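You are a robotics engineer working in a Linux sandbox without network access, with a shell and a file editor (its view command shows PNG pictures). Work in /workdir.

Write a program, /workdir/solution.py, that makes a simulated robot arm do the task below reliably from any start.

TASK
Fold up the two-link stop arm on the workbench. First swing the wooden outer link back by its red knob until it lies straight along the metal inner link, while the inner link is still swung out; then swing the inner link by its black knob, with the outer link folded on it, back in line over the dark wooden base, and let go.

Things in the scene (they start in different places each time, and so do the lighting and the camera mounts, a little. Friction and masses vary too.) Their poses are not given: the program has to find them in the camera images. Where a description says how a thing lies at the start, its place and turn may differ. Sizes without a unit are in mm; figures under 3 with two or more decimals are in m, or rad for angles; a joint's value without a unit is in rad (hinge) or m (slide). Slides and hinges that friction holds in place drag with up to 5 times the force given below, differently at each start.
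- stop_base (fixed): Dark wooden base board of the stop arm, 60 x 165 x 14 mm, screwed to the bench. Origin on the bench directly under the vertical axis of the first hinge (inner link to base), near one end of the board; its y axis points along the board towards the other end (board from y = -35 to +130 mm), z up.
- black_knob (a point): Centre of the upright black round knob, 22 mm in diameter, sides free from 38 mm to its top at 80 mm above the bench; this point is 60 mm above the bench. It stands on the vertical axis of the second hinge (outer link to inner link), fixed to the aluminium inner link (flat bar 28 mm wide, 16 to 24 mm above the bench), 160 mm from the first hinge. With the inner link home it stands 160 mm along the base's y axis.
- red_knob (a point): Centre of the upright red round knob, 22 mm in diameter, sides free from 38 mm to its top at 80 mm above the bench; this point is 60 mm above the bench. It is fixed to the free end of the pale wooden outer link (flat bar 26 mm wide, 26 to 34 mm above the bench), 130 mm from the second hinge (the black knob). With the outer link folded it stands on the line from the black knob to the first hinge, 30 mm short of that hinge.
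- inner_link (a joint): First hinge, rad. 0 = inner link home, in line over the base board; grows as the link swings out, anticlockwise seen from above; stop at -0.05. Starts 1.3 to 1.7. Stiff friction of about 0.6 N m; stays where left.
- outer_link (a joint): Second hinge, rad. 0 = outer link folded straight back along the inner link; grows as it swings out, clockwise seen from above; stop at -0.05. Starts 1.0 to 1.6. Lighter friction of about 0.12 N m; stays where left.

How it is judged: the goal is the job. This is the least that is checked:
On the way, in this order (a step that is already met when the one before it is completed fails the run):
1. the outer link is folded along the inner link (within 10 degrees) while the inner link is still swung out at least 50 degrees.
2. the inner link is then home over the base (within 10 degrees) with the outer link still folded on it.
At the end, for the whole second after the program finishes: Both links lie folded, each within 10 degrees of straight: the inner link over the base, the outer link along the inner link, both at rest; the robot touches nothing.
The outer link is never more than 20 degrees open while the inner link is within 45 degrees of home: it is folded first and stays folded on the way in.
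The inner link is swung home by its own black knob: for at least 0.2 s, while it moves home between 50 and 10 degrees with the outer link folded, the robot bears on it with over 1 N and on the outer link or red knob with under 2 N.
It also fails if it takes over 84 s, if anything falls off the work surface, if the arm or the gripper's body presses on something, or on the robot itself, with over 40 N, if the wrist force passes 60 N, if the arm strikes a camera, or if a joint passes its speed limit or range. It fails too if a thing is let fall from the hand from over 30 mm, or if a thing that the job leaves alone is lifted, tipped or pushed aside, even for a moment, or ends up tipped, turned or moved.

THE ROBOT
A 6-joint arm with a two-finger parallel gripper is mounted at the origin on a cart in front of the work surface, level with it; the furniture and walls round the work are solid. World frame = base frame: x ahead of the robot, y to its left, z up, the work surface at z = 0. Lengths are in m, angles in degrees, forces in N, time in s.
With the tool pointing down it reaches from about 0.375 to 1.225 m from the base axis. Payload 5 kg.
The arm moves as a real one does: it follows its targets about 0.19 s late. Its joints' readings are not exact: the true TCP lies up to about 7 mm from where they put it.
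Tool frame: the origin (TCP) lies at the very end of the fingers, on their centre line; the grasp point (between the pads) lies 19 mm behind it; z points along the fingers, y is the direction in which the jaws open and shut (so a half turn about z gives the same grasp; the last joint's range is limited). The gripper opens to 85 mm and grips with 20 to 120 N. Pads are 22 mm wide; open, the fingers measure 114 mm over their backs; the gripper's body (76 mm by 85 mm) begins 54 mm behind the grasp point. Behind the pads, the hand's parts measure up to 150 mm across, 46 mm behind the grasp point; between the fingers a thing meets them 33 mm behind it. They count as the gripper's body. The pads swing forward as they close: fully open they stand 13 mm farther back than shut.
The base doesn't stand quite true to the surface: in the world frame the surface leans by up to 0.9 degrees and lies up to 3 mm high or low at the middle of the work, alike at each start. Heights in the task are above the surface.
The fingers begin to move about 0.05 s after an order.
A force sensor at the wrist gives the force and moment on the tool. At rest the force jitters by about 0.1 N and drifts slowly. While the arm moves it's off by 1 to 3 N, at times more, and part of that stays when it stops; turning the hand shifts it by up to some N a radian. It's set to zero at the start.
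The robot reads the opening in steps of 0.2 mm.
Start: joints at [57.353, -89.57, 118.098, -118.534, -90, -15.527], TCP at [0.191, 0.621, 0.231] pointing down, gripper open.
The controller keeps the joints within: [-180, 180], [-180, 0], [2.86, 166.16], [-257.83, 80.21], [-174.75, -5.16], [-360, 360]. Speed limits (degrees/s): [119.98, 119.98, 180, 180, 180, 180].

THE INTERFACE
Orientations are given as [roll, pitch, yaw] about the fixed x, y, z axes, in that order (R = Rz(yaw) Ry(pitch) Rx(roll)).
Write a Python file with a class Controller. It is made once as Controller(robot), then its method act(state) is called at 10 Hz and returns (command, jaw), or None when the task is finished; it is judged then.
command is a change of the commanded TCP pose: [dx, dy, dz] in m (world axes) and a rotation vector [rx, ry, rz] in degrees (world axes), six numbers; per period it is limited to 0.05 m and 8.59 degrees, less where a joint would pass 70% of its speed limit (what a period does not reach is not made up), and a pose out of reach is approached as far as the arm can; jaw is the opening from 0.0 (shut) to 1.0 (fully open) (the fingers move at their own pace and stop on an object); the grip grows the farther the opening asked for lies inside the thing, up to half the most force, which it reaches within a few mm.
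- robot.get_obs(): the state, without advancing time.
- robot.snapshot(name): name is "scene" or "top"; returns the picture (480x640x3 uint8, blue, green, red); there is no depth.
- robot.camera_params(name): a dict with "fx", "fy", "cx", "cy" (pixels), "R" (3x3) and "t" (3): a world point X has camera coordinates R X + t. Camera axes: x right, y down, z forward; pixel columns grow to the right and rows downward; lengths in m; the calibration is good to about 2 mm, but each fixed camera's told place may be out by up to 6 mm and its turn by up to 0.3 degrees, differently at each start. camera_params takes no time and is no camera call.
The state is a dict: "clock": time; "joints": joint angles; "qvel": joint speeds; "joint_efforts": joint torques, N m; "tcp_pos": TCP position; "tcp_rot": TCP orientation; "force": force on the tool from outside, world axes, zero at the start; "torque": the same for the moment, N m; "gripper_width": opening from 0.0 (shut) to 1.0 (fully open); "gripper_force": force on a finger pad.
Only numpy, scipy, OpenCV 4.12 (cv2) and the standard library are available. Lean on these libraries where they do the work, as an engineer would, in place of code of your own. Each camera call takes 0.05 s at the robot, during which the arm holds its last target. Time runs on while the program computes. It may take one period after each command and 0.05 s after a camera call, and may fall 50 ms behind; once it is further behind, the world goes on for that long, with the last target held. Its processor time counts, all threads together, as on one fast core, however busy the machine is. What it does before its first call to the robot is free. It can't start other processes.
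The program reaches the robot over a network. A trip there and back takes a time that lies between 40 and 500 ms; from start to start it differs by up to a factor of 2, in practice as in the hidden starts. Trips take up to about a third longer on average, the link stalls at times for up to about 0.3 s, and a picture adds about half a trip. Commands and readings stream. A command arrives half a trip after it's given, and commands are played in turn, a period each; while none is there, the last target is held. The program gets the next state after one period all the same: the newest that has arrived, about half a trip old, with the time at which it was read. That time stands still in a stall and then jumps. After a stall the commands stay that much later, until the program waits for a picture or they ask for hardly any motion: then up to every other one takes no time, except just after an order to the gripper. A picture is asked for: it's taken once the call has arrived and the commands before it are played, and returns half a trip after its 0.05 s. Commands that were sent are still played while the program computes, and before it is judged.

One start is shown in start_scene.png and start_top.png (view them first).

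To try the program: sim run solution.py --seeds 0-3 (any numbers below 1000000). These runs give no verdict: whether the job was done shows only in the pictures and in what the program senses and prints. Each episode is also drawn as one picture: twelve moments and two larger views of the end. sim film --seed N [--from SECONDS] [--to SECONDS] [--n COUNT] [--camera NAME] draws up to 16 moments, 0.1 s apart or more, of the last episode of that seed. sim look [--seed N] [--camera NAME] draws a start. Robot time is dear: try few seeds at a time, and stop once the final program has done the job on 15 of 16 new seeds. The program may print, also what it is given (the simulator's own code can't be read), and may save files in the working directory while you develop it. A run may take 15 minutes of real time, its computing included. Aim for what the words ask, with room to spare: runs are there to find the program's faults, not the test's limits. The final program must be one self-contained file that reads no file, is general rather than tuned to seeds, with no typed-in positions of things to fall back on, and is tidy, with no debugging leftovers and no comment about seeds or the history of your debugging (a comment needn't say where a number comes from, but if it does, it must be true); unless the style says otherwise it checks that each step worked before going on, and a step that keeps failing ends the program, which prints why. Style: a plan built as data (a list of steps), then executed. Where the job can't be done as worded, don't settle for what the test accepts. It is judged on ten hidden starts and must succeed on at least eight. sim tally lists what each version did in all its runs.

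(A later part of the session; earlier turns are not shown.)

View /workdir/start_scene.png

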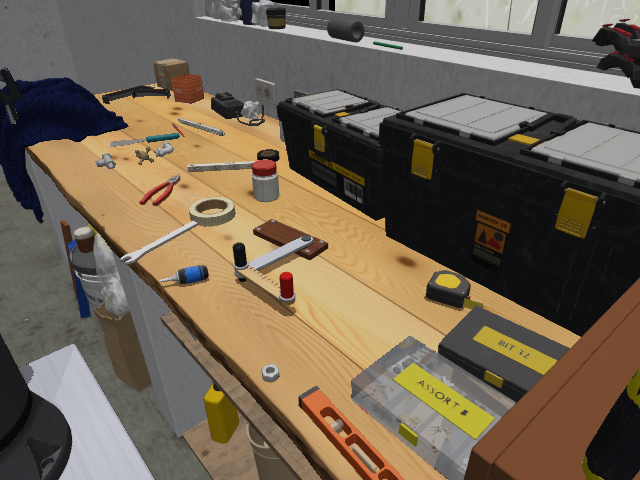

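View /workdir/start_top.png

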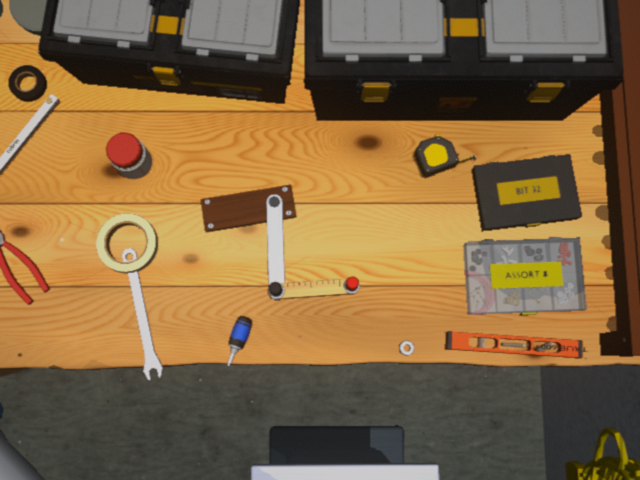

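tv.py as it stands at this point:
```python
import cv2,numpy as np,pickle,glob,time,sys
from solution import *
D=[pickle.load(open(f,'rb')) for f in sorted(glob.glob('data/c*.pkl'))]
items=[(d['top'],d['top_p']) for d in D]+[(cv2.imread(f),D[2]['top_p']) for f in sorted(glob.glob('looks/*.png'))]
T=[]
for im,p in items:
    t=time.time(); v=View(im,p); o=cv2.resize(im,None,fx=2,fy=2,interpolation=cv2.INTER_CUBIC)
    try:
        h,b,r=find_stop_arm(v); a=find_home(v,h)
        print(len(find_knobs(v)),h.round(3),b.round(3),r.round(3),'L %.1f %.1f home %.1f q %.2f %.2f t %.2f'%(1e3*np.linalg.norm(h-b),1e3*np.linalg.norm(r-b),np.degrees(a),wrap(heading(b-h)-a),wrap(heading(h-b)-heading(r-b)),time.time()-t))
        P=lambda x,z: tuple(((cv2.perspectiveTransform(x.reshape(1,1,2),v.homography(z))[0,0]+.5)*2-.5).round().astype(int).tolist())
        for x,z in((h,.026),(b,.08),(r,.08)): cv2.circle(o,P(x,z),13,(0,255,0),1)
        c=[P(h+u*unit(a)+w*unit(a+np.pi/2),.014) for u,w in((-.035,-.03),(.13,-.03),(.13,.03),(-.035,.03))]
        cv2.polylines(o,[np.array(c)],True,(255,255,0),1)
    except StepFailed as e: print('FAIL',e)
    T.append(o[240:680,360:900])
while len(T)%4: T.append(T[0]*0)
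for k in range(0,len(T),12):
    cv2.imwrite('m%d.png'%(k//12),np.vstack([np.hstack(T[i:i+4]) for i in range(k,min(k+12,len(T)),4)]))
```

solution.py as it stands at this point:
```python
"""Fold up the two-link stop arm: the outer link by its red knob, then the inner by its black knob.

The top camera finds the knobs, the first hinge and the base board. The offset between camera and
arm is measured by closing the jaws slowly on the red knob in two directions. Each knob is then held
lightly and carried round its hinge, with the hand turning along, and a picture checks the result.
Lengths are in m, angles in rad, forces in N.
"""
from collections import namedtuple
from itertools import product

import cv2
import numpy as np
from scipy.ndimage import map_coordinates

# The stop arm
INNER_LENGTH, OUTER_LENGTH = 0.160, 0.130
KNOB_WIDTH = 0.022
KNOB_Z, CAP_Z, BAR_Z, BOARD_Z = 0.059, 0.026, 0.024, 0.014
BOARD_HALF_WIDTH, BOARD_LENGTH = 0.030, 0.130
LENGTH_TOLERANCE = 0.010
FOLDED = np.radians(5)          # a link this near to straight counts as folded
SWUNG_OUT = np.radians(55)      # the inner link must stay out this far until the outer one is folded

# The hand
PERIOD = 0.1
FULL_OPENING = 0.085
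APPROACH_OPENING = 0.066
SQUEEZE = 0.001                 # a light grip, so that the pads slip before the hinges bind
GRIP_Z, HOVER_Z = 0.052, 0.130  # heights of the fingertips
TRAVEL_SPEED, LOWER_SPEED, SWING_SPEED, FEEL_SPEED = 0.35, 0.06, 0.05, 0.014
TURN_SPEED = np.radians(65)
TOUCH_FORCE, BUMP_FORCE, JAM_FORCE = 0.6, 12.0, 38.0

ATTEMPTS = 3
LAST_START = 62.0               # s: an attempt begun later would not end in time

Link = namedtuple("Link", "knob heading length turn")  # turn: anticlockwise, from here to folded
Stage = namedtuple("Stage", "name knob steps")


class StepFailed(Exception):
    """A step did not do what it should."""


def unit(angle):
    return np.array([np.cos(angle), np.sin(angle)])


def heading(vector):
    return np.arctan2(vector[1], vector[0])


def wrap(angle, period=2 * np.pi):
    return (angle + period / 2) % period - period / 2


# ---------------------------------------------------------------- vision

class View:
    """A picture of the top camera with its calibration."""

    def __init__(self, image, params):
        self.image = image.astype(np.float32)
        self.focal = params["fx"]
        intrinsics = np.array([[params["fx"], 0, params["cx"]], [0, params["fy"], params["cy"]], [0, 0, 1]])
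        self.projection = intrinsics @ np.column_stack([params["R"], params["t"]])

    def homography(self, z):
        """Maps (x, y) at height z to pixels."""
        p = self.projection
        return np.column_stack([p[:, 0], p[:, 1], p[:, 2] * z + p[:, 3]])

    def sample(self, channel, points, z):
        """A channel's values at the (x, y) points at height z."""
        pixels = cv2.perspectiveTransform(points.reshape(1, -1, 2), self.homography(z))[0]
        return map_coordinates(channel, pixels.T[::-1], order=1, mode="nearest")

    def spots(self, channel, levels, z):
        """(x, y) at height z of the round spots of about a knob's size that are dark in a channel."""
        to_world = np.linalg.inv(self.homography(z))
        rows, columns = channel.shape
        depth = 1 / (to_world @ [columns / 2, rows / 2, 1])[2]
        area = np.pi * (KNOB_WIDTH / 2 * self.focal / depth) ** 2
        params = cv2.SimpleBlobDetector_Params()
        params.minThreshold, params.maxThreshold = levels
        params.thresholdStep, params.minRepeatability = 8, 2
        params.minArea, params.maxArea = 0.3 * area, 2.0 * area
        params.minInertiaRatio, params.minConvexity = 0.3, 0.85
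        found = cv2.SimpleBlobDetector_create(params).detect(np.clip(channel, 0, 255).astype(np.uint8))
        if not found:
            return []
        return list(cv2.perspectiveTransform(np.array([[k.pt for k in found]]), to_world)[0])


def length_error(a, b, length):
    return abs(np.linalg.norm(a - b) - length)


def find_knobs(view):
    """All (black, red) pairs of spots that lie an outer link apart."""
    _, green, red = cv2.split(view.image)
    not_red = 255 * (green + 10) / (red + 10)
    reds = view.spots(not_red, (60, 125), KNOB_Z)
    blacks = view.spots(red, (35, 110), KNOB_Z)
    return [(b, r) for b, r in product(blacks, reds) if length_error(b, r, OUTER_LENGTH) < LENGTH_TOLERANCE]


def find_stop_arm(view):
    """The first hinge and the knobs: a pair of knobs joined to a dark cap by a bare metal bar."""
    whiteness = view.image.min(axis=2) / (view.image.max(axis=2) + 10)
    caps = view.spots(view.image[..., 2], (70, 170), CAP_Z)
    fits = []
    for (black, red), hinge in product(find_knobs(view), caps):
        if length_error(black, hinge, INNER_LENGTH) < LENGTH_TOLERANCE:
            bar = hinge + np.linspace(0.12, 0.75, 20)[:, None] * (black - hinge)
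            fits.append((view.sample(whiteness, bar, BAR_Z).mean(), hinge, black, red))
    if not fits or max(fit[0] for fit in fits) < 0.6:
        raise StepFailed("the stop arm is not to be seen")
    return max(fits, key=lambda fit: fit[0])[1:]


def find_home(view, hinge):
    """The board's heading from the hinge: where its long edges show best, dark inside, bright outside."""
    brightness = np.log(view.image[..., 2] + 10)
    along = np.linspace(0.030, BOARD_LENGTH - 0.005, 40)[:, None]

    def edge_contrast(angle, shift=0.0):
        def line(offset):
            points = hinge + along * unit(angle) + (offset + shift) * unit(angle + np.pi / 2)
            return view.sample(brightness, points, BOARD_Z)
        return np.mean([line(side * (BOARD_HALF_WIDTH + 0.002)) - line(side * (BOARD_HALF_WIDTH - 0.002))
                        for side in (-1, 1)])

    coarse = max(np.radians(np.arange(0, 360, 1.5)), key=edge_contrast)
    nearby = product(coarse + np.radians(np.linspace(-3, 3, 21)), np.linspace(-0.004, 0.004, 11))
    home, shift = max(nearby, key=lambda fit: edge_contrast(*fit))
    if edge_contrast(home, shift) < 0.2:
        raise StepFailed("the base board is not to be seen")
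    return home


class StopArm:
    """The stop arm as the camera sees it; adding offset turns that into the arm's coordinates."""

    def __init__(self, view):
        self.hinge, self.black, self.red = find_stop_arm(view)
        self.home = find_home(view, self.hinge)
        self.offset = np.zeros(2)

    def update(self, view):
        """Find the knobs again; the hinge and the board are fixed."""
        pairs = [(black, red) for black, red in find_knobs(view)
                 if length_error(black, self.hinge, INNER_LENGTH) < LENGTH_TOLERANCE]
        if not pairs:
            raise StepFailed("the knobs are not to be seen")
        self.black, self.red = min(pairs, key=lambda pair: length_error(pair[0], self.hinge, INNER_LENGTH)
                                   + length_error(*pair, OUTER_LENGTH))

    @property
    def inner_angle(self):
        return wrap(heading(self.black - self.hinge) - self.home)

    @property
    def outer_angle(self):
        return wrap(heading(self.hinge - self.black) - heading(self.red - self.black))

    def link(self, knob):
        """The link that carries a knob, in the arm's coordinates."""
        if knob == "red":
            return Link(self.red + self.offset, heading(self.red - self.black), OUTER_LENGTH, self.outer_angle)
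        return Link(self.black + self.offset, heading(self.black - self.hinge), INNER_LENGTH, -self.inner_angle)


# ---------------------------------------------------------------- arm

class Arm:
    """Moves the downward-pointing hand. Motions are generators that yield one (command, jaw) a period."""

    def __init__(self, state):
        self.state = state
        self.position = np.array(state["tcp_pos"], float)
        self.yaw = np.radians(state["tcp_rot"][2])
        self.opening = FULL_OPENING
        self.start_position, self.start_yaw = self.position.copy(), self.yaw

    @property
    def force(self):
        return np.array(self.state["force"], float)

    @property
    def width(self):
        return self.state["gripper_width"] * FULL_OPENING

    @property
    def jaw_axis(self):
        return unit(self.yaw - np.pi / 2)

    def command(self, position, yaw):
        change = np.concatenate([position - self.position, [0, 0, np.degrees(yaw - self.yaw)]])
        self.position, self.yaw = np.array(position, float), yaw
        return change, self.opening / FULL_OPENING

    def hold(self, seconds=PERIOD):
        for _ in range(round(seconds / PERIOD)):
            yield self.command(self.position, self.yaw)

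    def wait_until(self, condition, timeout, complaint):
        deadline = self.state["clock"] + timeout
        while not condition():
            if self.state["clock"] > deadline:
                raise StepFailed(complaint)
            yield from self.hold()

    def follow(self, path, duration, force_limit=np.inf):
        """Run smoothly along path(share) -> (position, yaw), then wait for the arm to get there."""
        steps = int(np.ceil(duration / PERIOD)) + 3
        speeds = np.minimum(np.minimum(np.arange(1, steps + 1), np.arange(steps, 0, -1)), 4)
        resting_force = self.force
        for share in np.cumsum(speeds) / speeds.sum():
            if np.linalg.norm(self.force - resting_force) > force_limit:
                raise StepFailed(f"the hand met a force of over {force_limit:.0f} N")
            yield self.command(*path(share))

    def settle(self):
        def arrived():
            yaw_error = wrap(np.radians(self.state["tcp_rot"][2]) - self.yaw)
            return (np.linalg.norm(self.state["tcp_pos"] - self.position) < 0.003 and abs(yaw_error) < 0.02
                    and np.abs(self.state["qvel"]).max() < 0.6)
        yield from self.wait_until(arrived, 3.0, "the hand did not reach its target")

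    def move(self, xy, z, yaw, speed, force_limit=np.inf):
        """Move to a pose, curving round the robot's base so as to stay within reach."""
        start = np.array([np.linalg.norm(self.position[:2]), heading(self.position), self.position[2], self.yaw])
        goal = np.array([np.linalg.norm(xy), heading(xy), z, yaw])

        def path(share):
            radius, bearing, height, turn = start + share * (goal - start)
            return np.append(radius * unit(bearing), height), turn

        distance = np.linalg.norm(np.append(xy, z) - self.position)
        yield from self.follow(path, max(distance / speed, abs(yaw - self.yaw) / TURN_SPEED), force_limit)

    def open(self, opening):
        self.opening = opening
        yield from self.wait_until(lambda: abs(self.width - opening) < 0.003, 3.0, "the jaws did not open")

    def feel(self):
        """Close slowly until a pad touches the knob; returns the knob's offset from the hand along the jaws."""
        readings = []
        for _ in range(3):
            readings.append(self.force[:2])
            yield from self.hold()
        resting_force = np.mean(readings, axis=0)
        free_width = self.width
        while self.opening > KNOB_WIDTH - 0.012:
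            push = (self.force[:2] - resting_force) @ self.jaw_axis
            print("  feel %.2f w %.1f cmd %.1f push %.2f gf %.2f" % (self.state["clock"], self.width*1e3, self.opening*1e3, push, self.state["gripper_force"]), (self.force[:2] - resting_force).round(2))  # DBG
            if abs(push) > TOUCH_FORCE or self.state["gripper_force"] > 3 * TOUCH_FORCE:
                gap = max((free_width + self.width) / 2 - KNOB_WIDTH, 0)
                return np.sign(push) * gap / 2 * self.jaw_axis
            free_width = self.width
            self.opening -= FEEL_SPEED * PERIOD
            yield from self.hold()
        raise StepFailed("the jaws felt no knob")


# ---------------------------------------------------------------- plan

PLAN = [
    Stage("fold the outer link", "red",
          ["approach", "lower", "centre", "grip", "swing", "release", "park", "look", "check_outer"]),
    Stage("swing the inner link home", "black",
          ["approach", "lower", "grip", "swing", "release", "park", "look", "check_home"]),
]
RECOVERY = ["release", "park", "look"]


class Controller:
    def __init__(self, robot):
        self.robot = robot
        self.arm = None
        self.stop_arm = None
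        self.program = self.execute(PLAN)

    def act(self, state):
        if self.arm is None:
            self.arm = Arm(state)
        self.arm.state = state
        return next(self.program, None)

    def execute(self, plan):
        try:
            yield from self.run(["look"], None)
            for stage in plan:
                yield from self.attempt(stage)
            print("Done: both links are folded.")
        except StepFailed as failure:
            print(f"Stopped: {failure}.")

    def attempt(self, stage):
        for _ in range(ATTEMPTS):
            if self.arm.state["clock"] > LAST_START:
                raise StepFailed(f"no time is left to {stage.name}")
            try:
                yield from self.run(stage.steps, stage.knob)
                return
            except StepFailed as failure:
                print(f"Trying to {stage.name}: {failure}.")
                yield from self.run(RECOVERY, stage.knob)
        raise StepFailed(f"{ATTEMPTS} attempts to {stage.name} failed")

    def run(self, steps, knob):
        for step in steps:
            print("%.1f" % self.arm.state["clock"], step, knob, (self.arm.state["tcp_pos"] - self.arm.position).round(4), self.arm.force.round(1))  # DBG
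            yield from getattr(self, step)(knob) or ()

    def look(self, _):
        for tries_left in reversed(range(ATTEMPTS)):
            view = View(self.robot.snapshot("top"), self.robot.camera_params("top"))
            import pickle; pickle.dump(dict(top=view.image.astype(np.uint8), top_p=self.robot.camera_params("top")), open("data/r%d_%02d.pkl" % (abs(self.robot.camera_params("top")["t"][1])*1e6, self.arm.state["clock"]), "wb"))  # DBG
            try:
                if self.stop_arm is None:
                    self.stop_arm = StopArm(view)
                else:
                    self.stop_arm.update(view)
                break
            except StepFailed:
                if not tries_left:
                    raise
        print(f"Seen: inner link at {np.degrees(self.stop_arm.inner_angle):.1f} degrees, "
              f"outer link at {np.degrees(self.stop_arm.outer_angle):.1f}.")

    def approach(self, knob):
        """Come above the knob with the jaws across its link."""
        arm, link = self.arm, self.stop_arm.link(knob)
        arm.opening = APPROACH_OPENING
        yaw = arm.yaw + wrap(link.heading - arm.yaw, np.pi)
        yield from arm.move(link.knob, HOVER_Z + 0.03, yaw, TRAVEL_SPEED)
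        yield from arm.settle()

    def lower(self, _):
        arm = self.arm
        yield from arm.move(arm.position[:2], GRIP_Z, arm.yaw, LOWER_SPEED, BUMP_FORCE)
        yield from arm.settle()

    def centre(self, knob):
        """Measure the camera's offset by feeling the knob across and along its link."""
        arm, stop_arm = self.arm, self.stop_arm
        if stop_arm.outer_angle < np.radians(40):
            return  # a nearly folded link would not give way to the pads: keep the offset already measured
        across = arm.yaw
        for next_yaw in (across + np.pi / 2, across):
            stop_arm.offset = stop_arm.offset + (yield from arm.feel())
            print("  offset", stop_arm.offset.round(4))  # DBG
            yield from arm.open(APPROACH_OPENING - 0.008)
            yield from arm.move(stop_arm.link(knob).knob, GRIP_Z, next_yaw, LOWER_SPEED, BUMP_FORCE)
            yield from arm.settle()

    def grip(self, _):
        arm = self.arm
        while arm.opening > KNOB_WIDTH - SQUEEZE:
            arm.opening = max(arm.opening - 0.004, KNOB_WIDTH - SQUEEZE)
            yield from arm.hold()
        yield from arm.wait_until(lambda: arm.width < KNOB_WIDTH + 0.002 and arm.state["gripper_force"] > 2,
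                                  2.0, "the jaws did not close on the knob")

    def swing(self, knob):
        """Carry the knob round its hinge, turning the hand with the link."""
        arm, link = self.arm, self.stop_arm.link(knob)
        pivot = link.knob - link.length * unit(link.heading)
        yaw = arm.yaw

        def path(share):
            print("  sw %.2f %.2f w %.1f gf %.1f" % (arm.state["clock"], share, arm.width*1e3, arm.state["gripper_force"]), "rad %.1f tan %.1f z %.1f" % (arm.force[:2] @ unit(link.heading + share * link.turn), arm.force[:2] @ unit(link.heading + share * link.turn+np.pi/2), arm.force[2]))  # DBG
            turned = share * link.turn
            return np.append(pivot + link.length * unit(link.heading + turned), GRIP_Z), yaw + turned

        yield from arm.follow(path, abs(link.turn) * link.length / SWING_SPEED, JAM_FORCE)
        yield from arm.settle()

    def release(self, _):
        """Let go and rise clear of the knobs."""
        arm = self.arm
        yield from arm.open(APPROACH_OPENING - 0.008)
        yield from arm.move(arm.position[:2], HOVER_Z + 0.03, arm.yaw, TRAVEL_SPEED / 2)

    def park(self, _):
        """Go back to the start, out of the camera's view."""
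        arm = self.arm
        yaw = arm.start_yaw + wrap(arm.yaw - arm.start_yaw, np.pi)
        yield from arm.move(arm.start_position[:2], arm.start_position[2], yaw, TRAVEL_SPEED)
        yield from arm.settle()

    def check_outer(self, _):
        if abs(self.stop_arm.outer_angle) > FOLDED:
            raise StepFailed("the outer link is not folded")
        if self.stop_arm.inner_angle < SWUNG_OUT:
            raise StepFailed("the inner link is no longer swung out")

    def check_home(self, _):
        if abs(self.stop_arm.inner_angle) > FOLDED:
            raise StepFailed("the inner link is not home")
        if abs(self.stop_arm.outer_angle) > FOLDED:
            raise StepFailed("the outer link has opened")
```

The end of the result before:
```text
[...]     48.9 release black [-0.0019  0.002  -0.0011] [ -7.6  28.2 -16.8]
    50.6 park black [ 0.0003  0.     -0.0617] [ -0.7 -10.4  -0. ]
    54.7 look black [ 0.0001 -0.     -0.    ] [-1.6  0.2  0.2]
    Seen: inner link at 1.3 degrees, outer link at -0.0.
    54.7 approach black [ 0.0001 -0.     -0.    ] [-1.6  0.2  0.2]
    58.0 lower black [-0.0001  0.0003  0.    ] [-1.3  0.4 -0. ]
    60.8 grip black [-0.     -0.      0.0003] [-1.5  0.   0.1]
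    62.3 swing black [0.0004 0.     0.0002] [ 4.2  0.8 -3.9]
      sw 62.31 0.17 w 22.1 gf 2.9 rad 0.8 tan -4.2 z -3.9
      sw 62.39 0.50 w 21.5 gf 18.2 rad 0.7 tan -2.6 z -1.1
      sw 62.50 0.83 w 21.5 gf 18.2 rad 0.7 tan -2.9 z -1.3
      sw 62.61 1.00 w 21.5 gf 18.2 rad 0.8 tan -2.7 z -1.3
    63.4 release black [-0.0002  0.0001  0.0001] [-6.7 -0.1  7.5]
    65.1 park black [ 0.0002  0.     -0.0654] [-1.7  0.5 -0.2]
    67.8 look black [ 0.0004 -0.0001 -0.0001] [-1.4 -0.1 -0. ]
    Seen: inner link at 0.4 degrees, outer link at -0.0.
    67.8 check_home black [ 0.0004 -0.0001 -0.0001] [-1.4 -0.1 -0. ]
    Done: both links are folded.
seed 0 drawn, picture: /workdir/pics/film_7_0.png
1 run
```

```bash
cd /workdir; python3 - <<'E'
s=open('solution.py').read()
def rep(a,b,n=1):
    global s
    assert s.count(a)>=1,a
    s=s.replace(a,b)
rep('''Each knob is then held
lightly and carried round its hinge, with the hand turning along, and a picture checks the result.''','''Each knob is then taken
between the pads and led round its hinge, with the hand turning along; a picture checks the result.''')
rep('''APPROACH_OPENING = 0.066
SQUEEZE = 0.001                 # a light grip, so that the pads slip before the hinges bind
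GRIP_Z, HOVER_Z = 0.052, 0.130 ''','''APPROACH_OPENING, RELEASE_OPENING = 0.066, 0.054
GRIP_OPENING = KNOB_WIDTH - 0.001
EASED_OPENING = KNOB_WIDTH + 0.002  # lets the knob slide between the pads, so that the hinge cannot bind
GRIP_Z, HOVER_Z = 0.052, 0.140 ''')
rep("HOVER_Z + 0.03","HOVER_Z")
rep("APPROACH_OPENING - 0.008","RELEASE_OPENING")
rep("TOUCH_FORCE, BUMP_FORCE, JAM_FORCE = 0.6, 12.0, 38.0","PAD_TOUCH, WRIST_TOUCH = 0.25, 0.8\nBUMP_FORCE, JAM_FORCE = 12.0, 38.0")
rep('abs(push) > TOUCH_FORCE or self.state["gripper_force"] > 3 * TOUCH_FORCE:','self.state["gripper_force"] > PAD_TOUCH or abs(push) > WRIST_TOUCH:\n                print("  touch w %.1f push %.2f gf %.2f" % (self.width*1e3, push, self.state["gripper_force"]))  # DBG')
s="\n".join(l for l in s.split("\n") if '"  feel %' not in l)
rep('print("  sw %.2f','if round(arm.state["clock"]*10)%6==0: print("  sw %.2f')
rep('''        while arm.opening > KNOB_WIDTH - SQUEEZE:
            arm.opening = max(arm.opening - 0.004, KNOB_WIDTH - SQUEEZE)
            yield from arm.hold()
        yield from arm.wait_until(lambda: arm.width < KNOB_WIDTH + 0.002 and arm.state["gripper_force"] > 2,
                                  2.0, "the jaws did not close on the knob")
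''','''        while arm.opening > GRIP_OPENING:
            arm.opening = max(arm.opening - 0.004, GRIP_OPENING)
            yield from arm.hold()
        yield from arm.wait_until(lambda: arm.width < KNOB_WIDTH + 0.001 and arm.state["gripper_force"] > 2,
                                  2.0, "the jaws did not close on the knob")
        arm.opening = EASED_OPENING
        yield from arm.hold(0.3)
''')
rep('''    def grip(self, _):
''','''    def grip(self, _):
        """Close on the knob, make sure that it is there, and ease off."""
''')
rep('''    def settle(self):
        def arrived''','''    def settle(self, tolerance=0.003):
        def arrived''')
rep("self.position) < 0.003 and","self.position) < tolerance and")
rep('''JAM_FORCE)
        yield from arm.settle()''','''JAM_FORCE)
        yield from arm.settle(0.006)  # the hinge's drag holds the hand back a little''')
rep('"name knob steps"','"name knob steps check"')
rep('''PLAN = [
    Stage("fold the outer link", "red",
          ["approach", "lower", "centre", "grip", "swing", "release", "park", "look", "check_outer"]),
    Stage("swing the inner link home", "black",
          ["approach", "lower", "grip", "swing", "release", "park", "look", "check_home"]),
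]
RECOVERY = ["release", "park", "look"]
''','''PLAN = [
    Stage("fold the outer link", "red", ["approach", "lower", "centre", "grip", "swing"], "check_outer"),
    Stage("swing the inner link home", "black", ["approach", "lower", "grip", "swing"], "check_home"),
]
WITHDRAW = ["release", "park", "look"]  # follows a stage's steps, whether they worked or not
''')
rep('''            try:
                yield from self.run(stage.steps, stage.knob)
                return
            except StepFailed as failure:
                print(f"Trying to {stage.name}: {failure}.")
                yield from self.run(RECOVERY, stage.knob)
''','''            try:
                yield from self.run(stage.steps, stage.knob)
            except StepFailed as failure:
                print(f"Trying to {stage.name}: {failure}.")
            yield from self.run(WITHDRAW, stage.knob)
            fault = getattr(self, stage.check)()
            if not fault:
                return
            print(f"After trying to {stage.name}: {fault}.")
''')
s=s[:s.index("    def check_outer")]+'''    def check_outer(self):
        """What is wrong after the first stage, if anything."""
        if self.stop_arm.inner_angle < SWUNG_OUT:
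            raise StepFailed("the inner link is no longer swung out")
        if abs(self.stop_arm.outer_angle) > FOLDED:
            return "the outer link is not folded"
        return None

    def check_home(self):
        """What is wrong after the second stage, if anything."""
        if abs(self.stop_arm.outer_angle) > 2 * FOLDED:
            raise StepFailed("the outer link has opened again")
        if abs(self.stop_arm.inner_angle) > FOLDED:
            return "the inner link is not home"
        return None
'''
rep('''"""Run smoothly along path(share) -> (position, yaw), then wait for the arm to get there."""''','''"""Run along path(share) -> (position, yaw), easing in and out."""''')
open('solution.py','w').write(s)
E
sim run solution.py --seeds 0-2
```

```text
seed 0: ran (54.45 s, 0.07 s of it while the program computed)
  peaks (forces smoothed over 0.04 s; joint_speed as a share of its limit): {'wrist_N': 11.59, 'joint_speed': 0.48}
  printed:
    0.0 look None [0. 0. 0.] [0. 0. 0.]
    Seen: inner link at 94.0 degrees, outer link at 88.3.
    0.0 approach red [0. 0. 0.] [0. 0. 0.]
    3.8 lower red [0.     0.0001 0.    ] [-2.4 -0.  -0.2]
    6.4 centre red [-0.      0.      0.0001] [-2.2  0.1 -0.1]
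      touch w 25.4 push -2.66 gf 1.34
      offset [-0.0021 -0.0002]
      touch w 23.3 push -5.62 gf 2.79
      offset [-0.002  -0.0012]
    19.6 grip red [0. 0. 0.] [-2.1  0.3 -0.2]
    21.2 swing red [ 0.0003 -0.0001  0.0002] [-0.5  0.6  2.3]
      sw 21.58 0.09 w 24.1 gf 0.0 rad -0.7 tan -2.1 z 0.0
      sw 22.15 0.23 w 24.1 gf 1.4 rad -0.5 tan -5.7 z -0.4
      sw 22.15 0.26 w 24.1 gf 1.4 rad -0.7 tan -5.7 z -0.4
      sw 22.78 0.38 w 24.1 gf 1.5 rad -0.1 tan -7.0 z -1.9
      sw 23.38 0.52 w 24.1 gf 1.5 rad -1.3 tan -7.4 z -1.7
      sw 23.97 0.67 w 24.1 gf 1.5 rad -2.4 tan -8.0 z -2.3
      sw 24.57 0.82 w 24.1 gf 1.5 rad -3.7 tan -7.8 z -2.1
      sw 25.18 0.96 w 24.1 gf 1.5 rad -5.4 tan -8.2 z -2.7
    26.4 release red [ 0.0001 -0.0003  0.    ] [-4.5 -9.1 -2.6]
    28.0 park red [ 0.     -0.     -0.0688] [-6.1 -5.9  0.1]
    32.4 look red [ 0.0001 -0.     -0.    ] [ 4.1 -4.2  0. ]
    Seen: inner link at 93.7 degrees, outer link at 0.6.
    32.4 approach black [ 0.0001 -0.     -0.    ] [ 4.1 -4.2  0. ]
    35.9 lower black [0.     0.0002 0.    ] [ 3.8 -4.4  0.1]
    38.5 grip black [-0.      0.      0.0001] [ 4.6 -4.3 -0.1]
    40.3 swing black [-0.      0.0002  0.0001] [-0.2  1.7  8.4]
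      sw 40.77 0.08 w 24.1 gf 0.0 rad -4.7 tan 3.9 z 0.1
      sw 41.38 0.20 w 24.1 gf 3.0 rad -6.9 tan 9.7 z -2.5
      sw 41.98 0.31 w 24.1 gf 3.0 rad -8.8 tan 9.4 z -6.3
      sw 42.58 0.42 w 24.1 gf 3.0 rad -7.8 tan 9.8 z -6.5
      sw 43.16 0.54 w 24.1 gf 3.2 rad -5.1 tan 9.4 z -5.0
      sw 43.24 0.56 w 24.1 gf 3.2 rad -4.7 tan 10.0 z -4.0
      sw 43.77 0.65 w 24.1 gf 3.3 rad -3.8 tan 9.7 z -2.5
      sw 44.38 0.76 w 24.1 gf 3.3 rad -3.9 tan 10.0 z -3.5
      sw 44.98 0.88 w 24.1 gf 3.3 rad -4.5 tan 8.2 z -3.3
      sw 45.56 0.99 w 24.1 gf 3.3 rad -5.9 tan 7.9 z -2.9
      sw 45.63 1.00 w 24.1 gf 3.3 rad -4.4 tan 7.3 z -3.2
    46.7 release black [-0.0011  0.0003 -0.0006] [-7.2 -4.5 -3.4]
    48.3 park black [ 0.0001  0.     -0.0598] [ -0.8 -10.8  -0.5]
    52.4 look black [ 0.0001 -0.     -0.    ] [-1.6 -0.  -0.6]
    Seen: inner link at 1.3 degrees, outer link at -0.2.
    Done: both links are folded.
seed 1: ran (47.61 s, 0.07 s of it while the program computed)
  peaks (forces smoothed over 0.04 s; joint_speed as a share of its limit): {'wrist_N': 10.89, 'joint_speed': 0.35}
  printed:
    0.0 look None [0. 0. 0.] [0. 0. 0.]
    Seen: inner link at 81.5 degrees, outer link at 70.7.
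    0.0 approach red [0. 0. 0.] [0. 0. 0.]
    3.7 lower red [0.0001 0.0004 0.    ] [ 0.9  0.8 -0.2]
    6.2 centre red [-0.      0.      0.0001] [ 0.6  0.8 -0.1]
      touch w 33.9 push 3.46 gf 1.57
      offset [ 0.0063 -0.0003]
      touch w 37.4 push -6.75 gf 3.30
      offset [ 0.0059 -0.0084]
    17.2 grip red [0. 0. 0.] [ 0.6  1.  -0.1]
    18.7 swing red [-0.0001 -0.0001  0.    ] [-3.1 -0.1  4.5]
      sw 19.19 0.14 w 24.1 gf 0.0 rad -0.6 tan 0.5 z 0.1
      sw 19.78 0.32 w 24.1 gf 2.0 rad 3.2 tan -3.3 z 1.1
      sw 20.38 0.50 w 24.1 gf 2.0 rad 2.2 tan -2.0 z -0.0
      sw 20.99 0.68 w 24.1 gf 2.0 rad 1.7 tan -1.5 z -1.4
      sw 21.57 0.86 w 24.1 gf 2.0 rad 1.5 tan -1.4 z -1.2
      sw 22.18 1.00 w 24.1 gf 2.0 rad 1.9 tan 0.3 z -1.5
    23.0 release red [ 0.0001 -0.0005  0.0001] [ 2.7  0.1 -1.9]
    24.5 park red [ 0.0001 -0.     -0.0532] [1.3 4.5 0. ]
    27.9 look red [ 0.0003 -0.0001 -0.    ] [1.1 5.1 0.1]
    Seen: inner link at 80.9 degrees, outer link at 1.1.
    27.9 approach black [ 0.0003 -0.0001 -0.    ] [1.1 5.1 0.1]
    31.4 lower black [0.     0.0004 0.0001] [1.  5.  0.1]
    33.8 grip black [-0.      0.      0.0004] [ 1.   4.8 -0.3]
    35.5 swing black [0.0001 0.0003 0.0001] [ 0.6 11.1  4.1]
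      sw 35.97 0.10 w 24.1 gf 0.0 rad 1.7 tan -4.3 z 0.3
      sw 36.57 0.23 w 24.1 gf 3.2 rad 1.6 tan 2.2 z 0.0
      sw 37.17 0.36 w 24.1 gf 3.3 rad 3.3 tan 3.1 z -0.9
      sw 37.77 0.49 w 24.1 gf 3.4 rad 6.5 tan 4.8 z -1.1
      sw 38.38 0.62 w 24.1 gf 3.5 rad 7.2 tan 6.1 z -0.7
      sw 38.97 0.75 w 24.1 gf 3.5 rad 7.5 tan 7.1 z -1.8
      sw 39.57 0.88 w 24.1 gf 3.5 rad 6.5 tan 7.4 z -1.9
      sw 40.17 0.99 w 24.1 gf 3.5 rad 6.7 tan 8.1 z -1.6
    41.1 release black [-0.0009  0.0006 -0.0005] [-4.9  8.3 -1.2]
    42.6 park black [ 0.0001 -0.     -0.0509] [0.2 0.8 0.2]
    45.7 look black [ 0.0004 -0.0001 -0.    ] [ 0.2 -0.   0.1]
    Seen: inner link at 2.2 degrees, outer link at 0.2.
    Done: both links are folded.
seed 2: ran (53.2 s, 0.07 s of it while the program computed)
  peaks (forces smoothed over 0.04 s; joint_speed as a share of its limit): {'wrist_N': 11.33, 'joint_speed': 0.5}
  printed:
    0.0 look None [0. 0. 0.] [0. 0. 0.]
    Seen: inner link at 88.6 degrees, outer link at 81.8.
    0.0 approach red [0. 0. 0.] [0. 0. 0.]
    3.9 lower red [0.0002 0.0004 0.    ] [0.2 0.4 0.4]
    6.4 centre red [-0.      0.      0.0003] [ 0.4  0.  -0.2]
      touch w 28.2 push -1.20 gf 0.53
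      offset [-0.0038  0.    ]
      touch w 26.1 push -2.55 gf 1.38
      offset [-0.0038 -0.0023]
    19.2 grip red [0. 0. 0.] [0.1 0.6 0. ]
    20.8 swing red [ 0.0002 -0.0001  0.0002] [0.2 0.6 2.4]
      sw 21.02 0.04 w 23.9 gf 0.0 rad -0.7 tan 0.2 z -0.1
      sw 21.62 0.20 w 24.1 gf 0.6 rad -0.3 tan -1.5 z 0.4
      sw 22.21 0.36 w 24.1 gf 0.6 rad 0.5 tan -1.0 z 0.3
      sw 22.83 0.51 w 24.1 gf 0.6 rad -0.4 tan -1.3 z -0.8
      sw 23.39 0.67 w 24.1 gf 0.6 rad -0.2 tan -0.2 z -0.6
      sw 24.02 0.83 w 24.1 gf 0.6 rad 0.3 tan -0.7 z -0.5
      sw 24.62 0.98 w 24.1 gf 0.6 rad 0.4 tan -0.2 z -0.6
    25.7 release red [ 0.     -0.0002  0.    ] [-0.2  0.2 -0.5]
    27.2 park red [ 0.0001 -0.0001 -0.0531] [ 0.1  1.2 -1.3]
    31.3 look red [ 0.0001 -0.     -0.    ] [-1.3 -0.9 -0. ]
    Seen: inner link at 88.2 degrees, outer link at 0.6.
    31.3 approach black [ 0.0001 -0.     -0.    ] [-1.3 -0.9 -0. ]
    35.1 lower black [0.0001 0.0004 0.0001] [-1.6 -1.1 -0.2]
    37.5 grip black [-0.      0.      0.0003] [-1.7 -0.7  0.2]
    39.4 swing black [0.     0.0003 0.0001] [-4.5  6.1  8.1]
      sw 39.58 0.03 w 23.9 gf 0.0 rad 1.4 tan 1.2 z 0.1
      sw 40.16 0.15 w 24.1 gf 3.2 rad -0.3 tan 8.4 z -1.1
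      sw 40.77 0.27 w 24.1 gf 3.1 rad -0.6 tan 7.4 z -4.3
      sw 40.83 0.29 w 24.1 gf 3.1 rad -1.3 tan 7.6 z -4.8
      sw 41.38 0.39 w 24.1 gf 3.1 rad -0.4 tan 8.5 z -6.7
      sw 42.57 0.63 w 24.1 gf 3.5 rad 5.3 tan 10.5 z -3.3
      sw 43.17 0.75 w 24.1 gf 3.5 rad 6.5 tan 10.7 z -2.3
      sw 43.77 0.87 w 24.1 gf 3.6 rad 7.2 tan 11.0 z -2.2
      sw 43.80 0.89 w 24.1 gf 3.5 rad 7.1 tan 10.8 z -2.6
      sw 43.80 0.91 w 24.1 gf 3.5 rad 6.7 tan 11.0 z -2.6
      sw 44.38 0.98 w 24.1 gf 3.5 rad 5.8 tan 11.2 z -2.3
    45.5 release black [-0.0011  0.0006 -0.0007] [-8.5  7.9 -2.3]
    47.2 park black [ 0.0001 -0.     -0.0576] [-2.6  1.4 -1. ]
    51.1 look black [ 0.0003 -0.0001 -0.    ] [0.1 0.3 0.2]
    Seen: inner link at 1.8 degrees, outer link at -0.1.
    Done: both links are folded.
seed 0 drawn, picture: /workdir/pics/film_10_0.png
seed 1 drawn, picture: /workdir/pics/film_10_1.png
seed 2 drawn, picture: /workdir/pics/film_10_2.png
3 run
```

View /workdir/pics/film_10_2.png

```bash
cd /workdir; sim film --seed 2 --from 18 --to 47 --n 12 --camera scene; for s in $(seq 28 87); do f=$(sim look --seed $s --camera top | awk '{print $2}'); mv $f looks/$s.png; done; python3 tv.py | tail -60 | cut -c 1-120
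```

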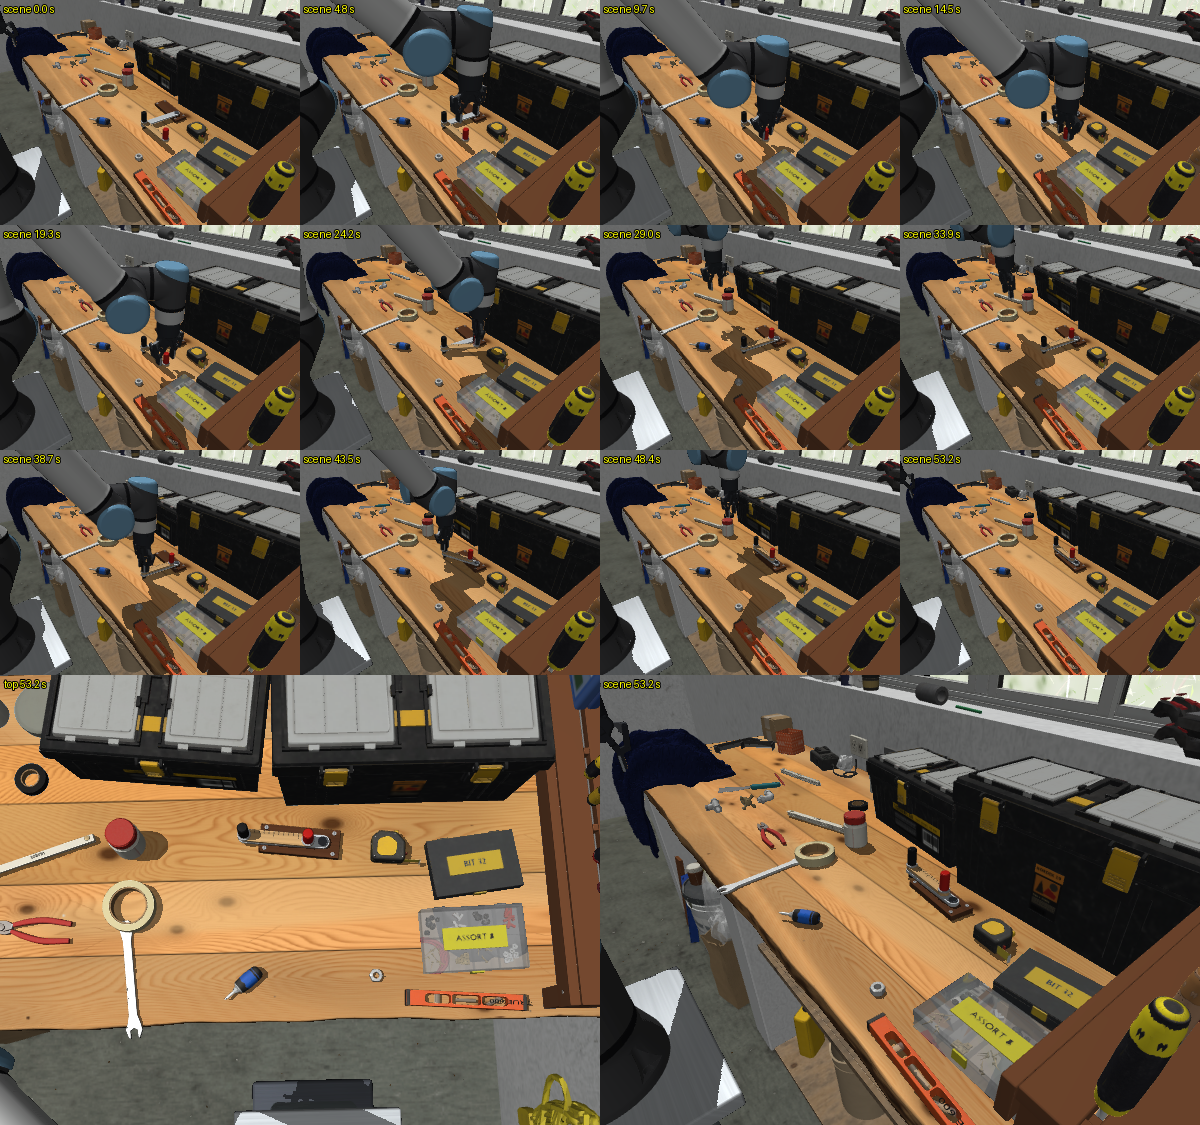

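```text
picture: /workdir/pics/part_0_2.png
1 [0.649 0.11 ] [0.513 0.189] [0.497 0.061] L 156.9 128.4 home 75.3 q 1.30 1.17 t 0.08
2 [0.527 0.013] [0.397 0.1  ] [ 0.395 -0.029] L 156.5 128.4 home 69.6 q 1.34 0.99 t 0.08
2 [0.607 0.146] [0.481 0.058] [ 0.56  -0.045] L 153.8 130.0 home 121.8 q 1.62 1.52 t 0.08
FAIL the stop arm is not to be seen
1 [0.593 0.046] [0.442 0.008] [ 0.474 -0.118] L 155.6 129.9 home 103.8 q 1.57 1.57 t 0.08
2 [0.623 0.079] [0.469 0.071] [ 0.521 -0.046] L 154.4 128.8 home 95.7 q 1.52 1.20 t 0.08
1 [0.652 0.037] [0.494 0.039] [ 0.509 -0.091] L 158.6 131.4 home 94.2 q 1.48 1.44 t 0.08
2 [0.603 0.122] [0.447 0.125] [0.516 0.017] L 156.0 128.6 home 102.0 q 1.34 0.98 t 0.08
1 [0.579 0.058] [0.425 0.072] [ 0.451 -0.055] L 154.7 129.9 home 85.2 q 1.57 1.28 t 0.08
1 [0.544 0.087] [0.389 0.082] [ 0.431 -0.039] L 155.8 128.2 home 99.9 q 1.43 1.26 t 0.08
3 [0.608 0.08 ] [0.452 0.076] [ 0.526 -0.032] L 156.6 131.2 home 85.2 q 1.68 1.00 t 0.08
1 [ 0.67  -0.039] [ 0.515 -0.03 ] [ 0.521 -0.159] L 155.8 128.6 home 89.1 q 1.53 1.46 t 0.08
1 [ 0.632 -0.028] [0.481 0.014] [ 0.452 -0.112] L 156.3 129.4 home 74.4 q 1.57 1.53 t 0.08
1 [0.624 0.149] [0.469 0.142] [0.524 0.025] L 155.0 129.2 home 89.1 q 1.63 1.18 t 0.08
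1 [0.562 0.041] [0.407 0.054] [ 0.398 -0.075] L 155.2 129.6 home 98.4 q 1.34 1.56 t 0.08
2 [0.635 0.063] [0.479 0.048] [ 0.545 -0.063] L 156.5 129.1 home 97.8 q 1.53 1.13 t 0.08
1 [0.616 0.042] [0.461 0.065] [ 0.452 -0.063] L 156.6 129.0 home 93.3 q 1.36 1.49 t 0.08
1 [0.57  0.135] [0.415 0.12 ] [ 0.443 -0.005] L 155.0 128.0 home 99.9 q 1.49 1.44 t 0.08
1 [ 0.643 -0.041] [ 0.488 -0.064] [ 0.57  -0.166] L 156.1 131.1 home 93.0 q 1.67 1.05 t 0.08
1 [ 0.608 -0.034] [ 0.452 -0.058] [ 0.519 -0.171] L 158.0 131.7 home 92.4 q 1.68 1.19 t 0.08
1 [0.632 0.045] [0.481 0.076] [ 0.466 -0.05 ] L 154.0 126.9 home 80.1 q 1.54 1.49 t 0.08
2 [0.617 0.139] [0.464 0.119] [0.548 0.021] L 154.3 129.7 home 97.8 q 1.56 0.99 t 0.08
1 [0.61  0.053] [0.457 0.022] [ 0.504 -0.096] L 156.0 127.3 home 111.0 q 1.40 1.38 t 0.08
1 [0.585 0.168] [0.436 0.121] [0.524 0.026] L 156.5 129.1 home 104.7 q 1.62 1.13 t 0.08
1 [0.604 0.085] [0.45  0.109] [ 0.432 -0.017] L 155.8 127.4 home 84.6 q 1.51 1.56 t 0.08
2 [0.686 0.102] [0.53  0.103] [ 0.554 -0.023] L 155.9 129.0 home 103.2 q 1.33 1.37 t 0.08
1 [0.558 0.122] [0.406 0.095] [ 0.467 -0.018] L 154.2 128.7 home 114.0 q 1.33 1.25 t 0.08
1 [0.533 0.158] [0.391 0.089] [ 0.464 -0.019] L 156.8 130.7 home 120.3 q 1.49 1.43 t 0.08
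1 [0.602 0.046] [0.454 0.002] [ 0.539 -0.094] L 154.5 128.5 home 109.5 q 1.52 1.14 t 0.08
2 [0.631 0.083] [0.478 0.087] [ 0.535 -0.027] L 153.2 127.9 home 95.4 q 1.45 1.08 t 0.08
2 [0.69  0.157] [0.537 0.189] [0.576 0.066] L 156.4 129.8 home 74.7 q 1.63 1.06 t 0.08
3 [0.613 0.171] [0.463 0.139] [0.545 0.042] L 153.8 127.9 home 113.1 q 1.37 1.08 t 0.08
1 [0.599 0.095] [ 0.479 -0.01 ] [ 0.589 -0.085] L 158.7 133.2 home 126.6 q 1.65 1.32 t 0.08
1 [0.609 0.107] [0.46  0.057] [ 0.499 -0.066] L 156.6 129.4 home 113.7 q 1.48 1.59 t 0.08
1 [0.595 0.024] [0.44  0.031] [ 0.437 -0.098] L 155.5 129.0 home 87.0 q 1.58 1.55 t 0.08
1 [0.579 0.014] [0.449 0.099] [ 0.438 -0.028] L 155.8 127.8 home 67.8 q 1.38 1.07 t 0.08
1 [ 0.544 -0.032] [ 0.388 -0.021] [ 0.446 -0.137] L 156.1 129.3 home 82.2 q 1.64 1.05 t 0.08
1 [0.548 0.074] [0.393 0.098] [ 0.403 -0.031] L 157.0 129.8 home 75.9 q 1.66 1.34 t 0.08
1 [0.652 0.117] [0.499 0.135] [0.493 0.009] L 154.7 126.0 home 89.1 q 1.47 1.50 t 0.08
2 [ 0.632 -0.03 ] [0.481 0.007] [ 0.492 -0.119] L 155.4 127.1 home 78.0 q 1.54 1.24 t 0.08
1 [0.601 0.045] [0.449 0.066] [ 0.454 -0.061] L 153.7 127.8 home 75.3 q 1.69 1.39 t 0.08
1 [0.613 0.073] [0.465 0.03 ] [ 0.513 -0.091] L 154.3 129.9 home 111.0 q 1.49 1.47 t 0.08
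1 [0.55  0.137] [0.405 0.084] [ 0.485 -0.019] L 154.2 129.5 home 109.2 q 1.59 1.27 t 0.08
2 [0.654 0.101] [0.499 0.121] [0.557 0.004] L 155.7 130.9 home 93.9 q 1.37 0.98 t 0.08
1 [ 0.637 -0.006] [0.482 0.005] [ 0.524 -0.119] L 156.0 131.6 home 85.8 q 1.57 1.17 t 0.08
2 [0.628 0.02 ] [0.474 0.021] [ 0.543 -0.088] L 154.9 128.4 home 100.5 q 1.39 1.00 t 0.08
1 [0.582 0.105] [0.426 0.116] [ 0.451 -0.012] L 156.6 131.0 home 89.1 q 1.51 1.30 t 0.08
1 [0.544 0.093] [0.397 0.048] [ 0.451 -0.068] L 154.4 127.9 home 101.1 q 1.67 1.43 t 0.08
1 [0.624 0.094] [0.466 0.08 ] [ 0.528 -0.035] L 158.8 130.5 home 109.2 q 1.32 1.17 t 0.08
1 [ 0.626 -0.036] [0.494 0.046] [ 0.468 -0.079] L 155.6 127.6 home 67.2 q 1.41 1.22 t 0.08
1 [0.61  0.145] [0.454 0.151] [0.481 0.025] L 156.6 129.1 home 95.7 q 1.43 1.32 t 0.08
1 [0.532 0.09 ] [0.38  0.127] [0.415 0.001] L 156.2 130.4 home 89.4 q 1.34 1.06 t 0.08
1 [0.567 0.021] [0.416 0.056] [ 0.444 -0.07 ] L 155.2 129.2 home 79.5 q 1.53 1.13 t 0.08
2 [0.689 0.085] [0.537 0.114] [ 0.551 -0.01 ] L 154.2 125.4 home 84.3 q 1.48 1.27 t 0.08
1 [0.619 0.134] [0.464 0.144] [0.458 0.018] L 155.2 126.4 home 92.7 q 1.45 1.55 t 0.08
2 [0.679 0.019] [0.52  0.025] [ 0.574 -0.096] L 159.2 133.1 home 96.0 q 1.43 1.12 t 0.08
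2 [0.636 0.182] [0.487 0.133] [0.545 0.016] L 156.5 130.5 home 118.5 q 1.39 1.43 t 0.08
1 [0.591 0.049] [0.434 0.058] [ 0.443 -0.072] L 157.2 130.2 home 82.2 q 1.65 1.45 t 0.08
1 [0.608 0.112] [0.45  0.108] [ 0.468 -0.022] L 157.7 130.5 home 99.0 q 1.44 1.46 t 0.08
1 [0.65  0.156] [0.496 0.127] [0.574 0.025] L 156.3 128.9 home 106.2 q 1.47 1.10 t 0.08
```

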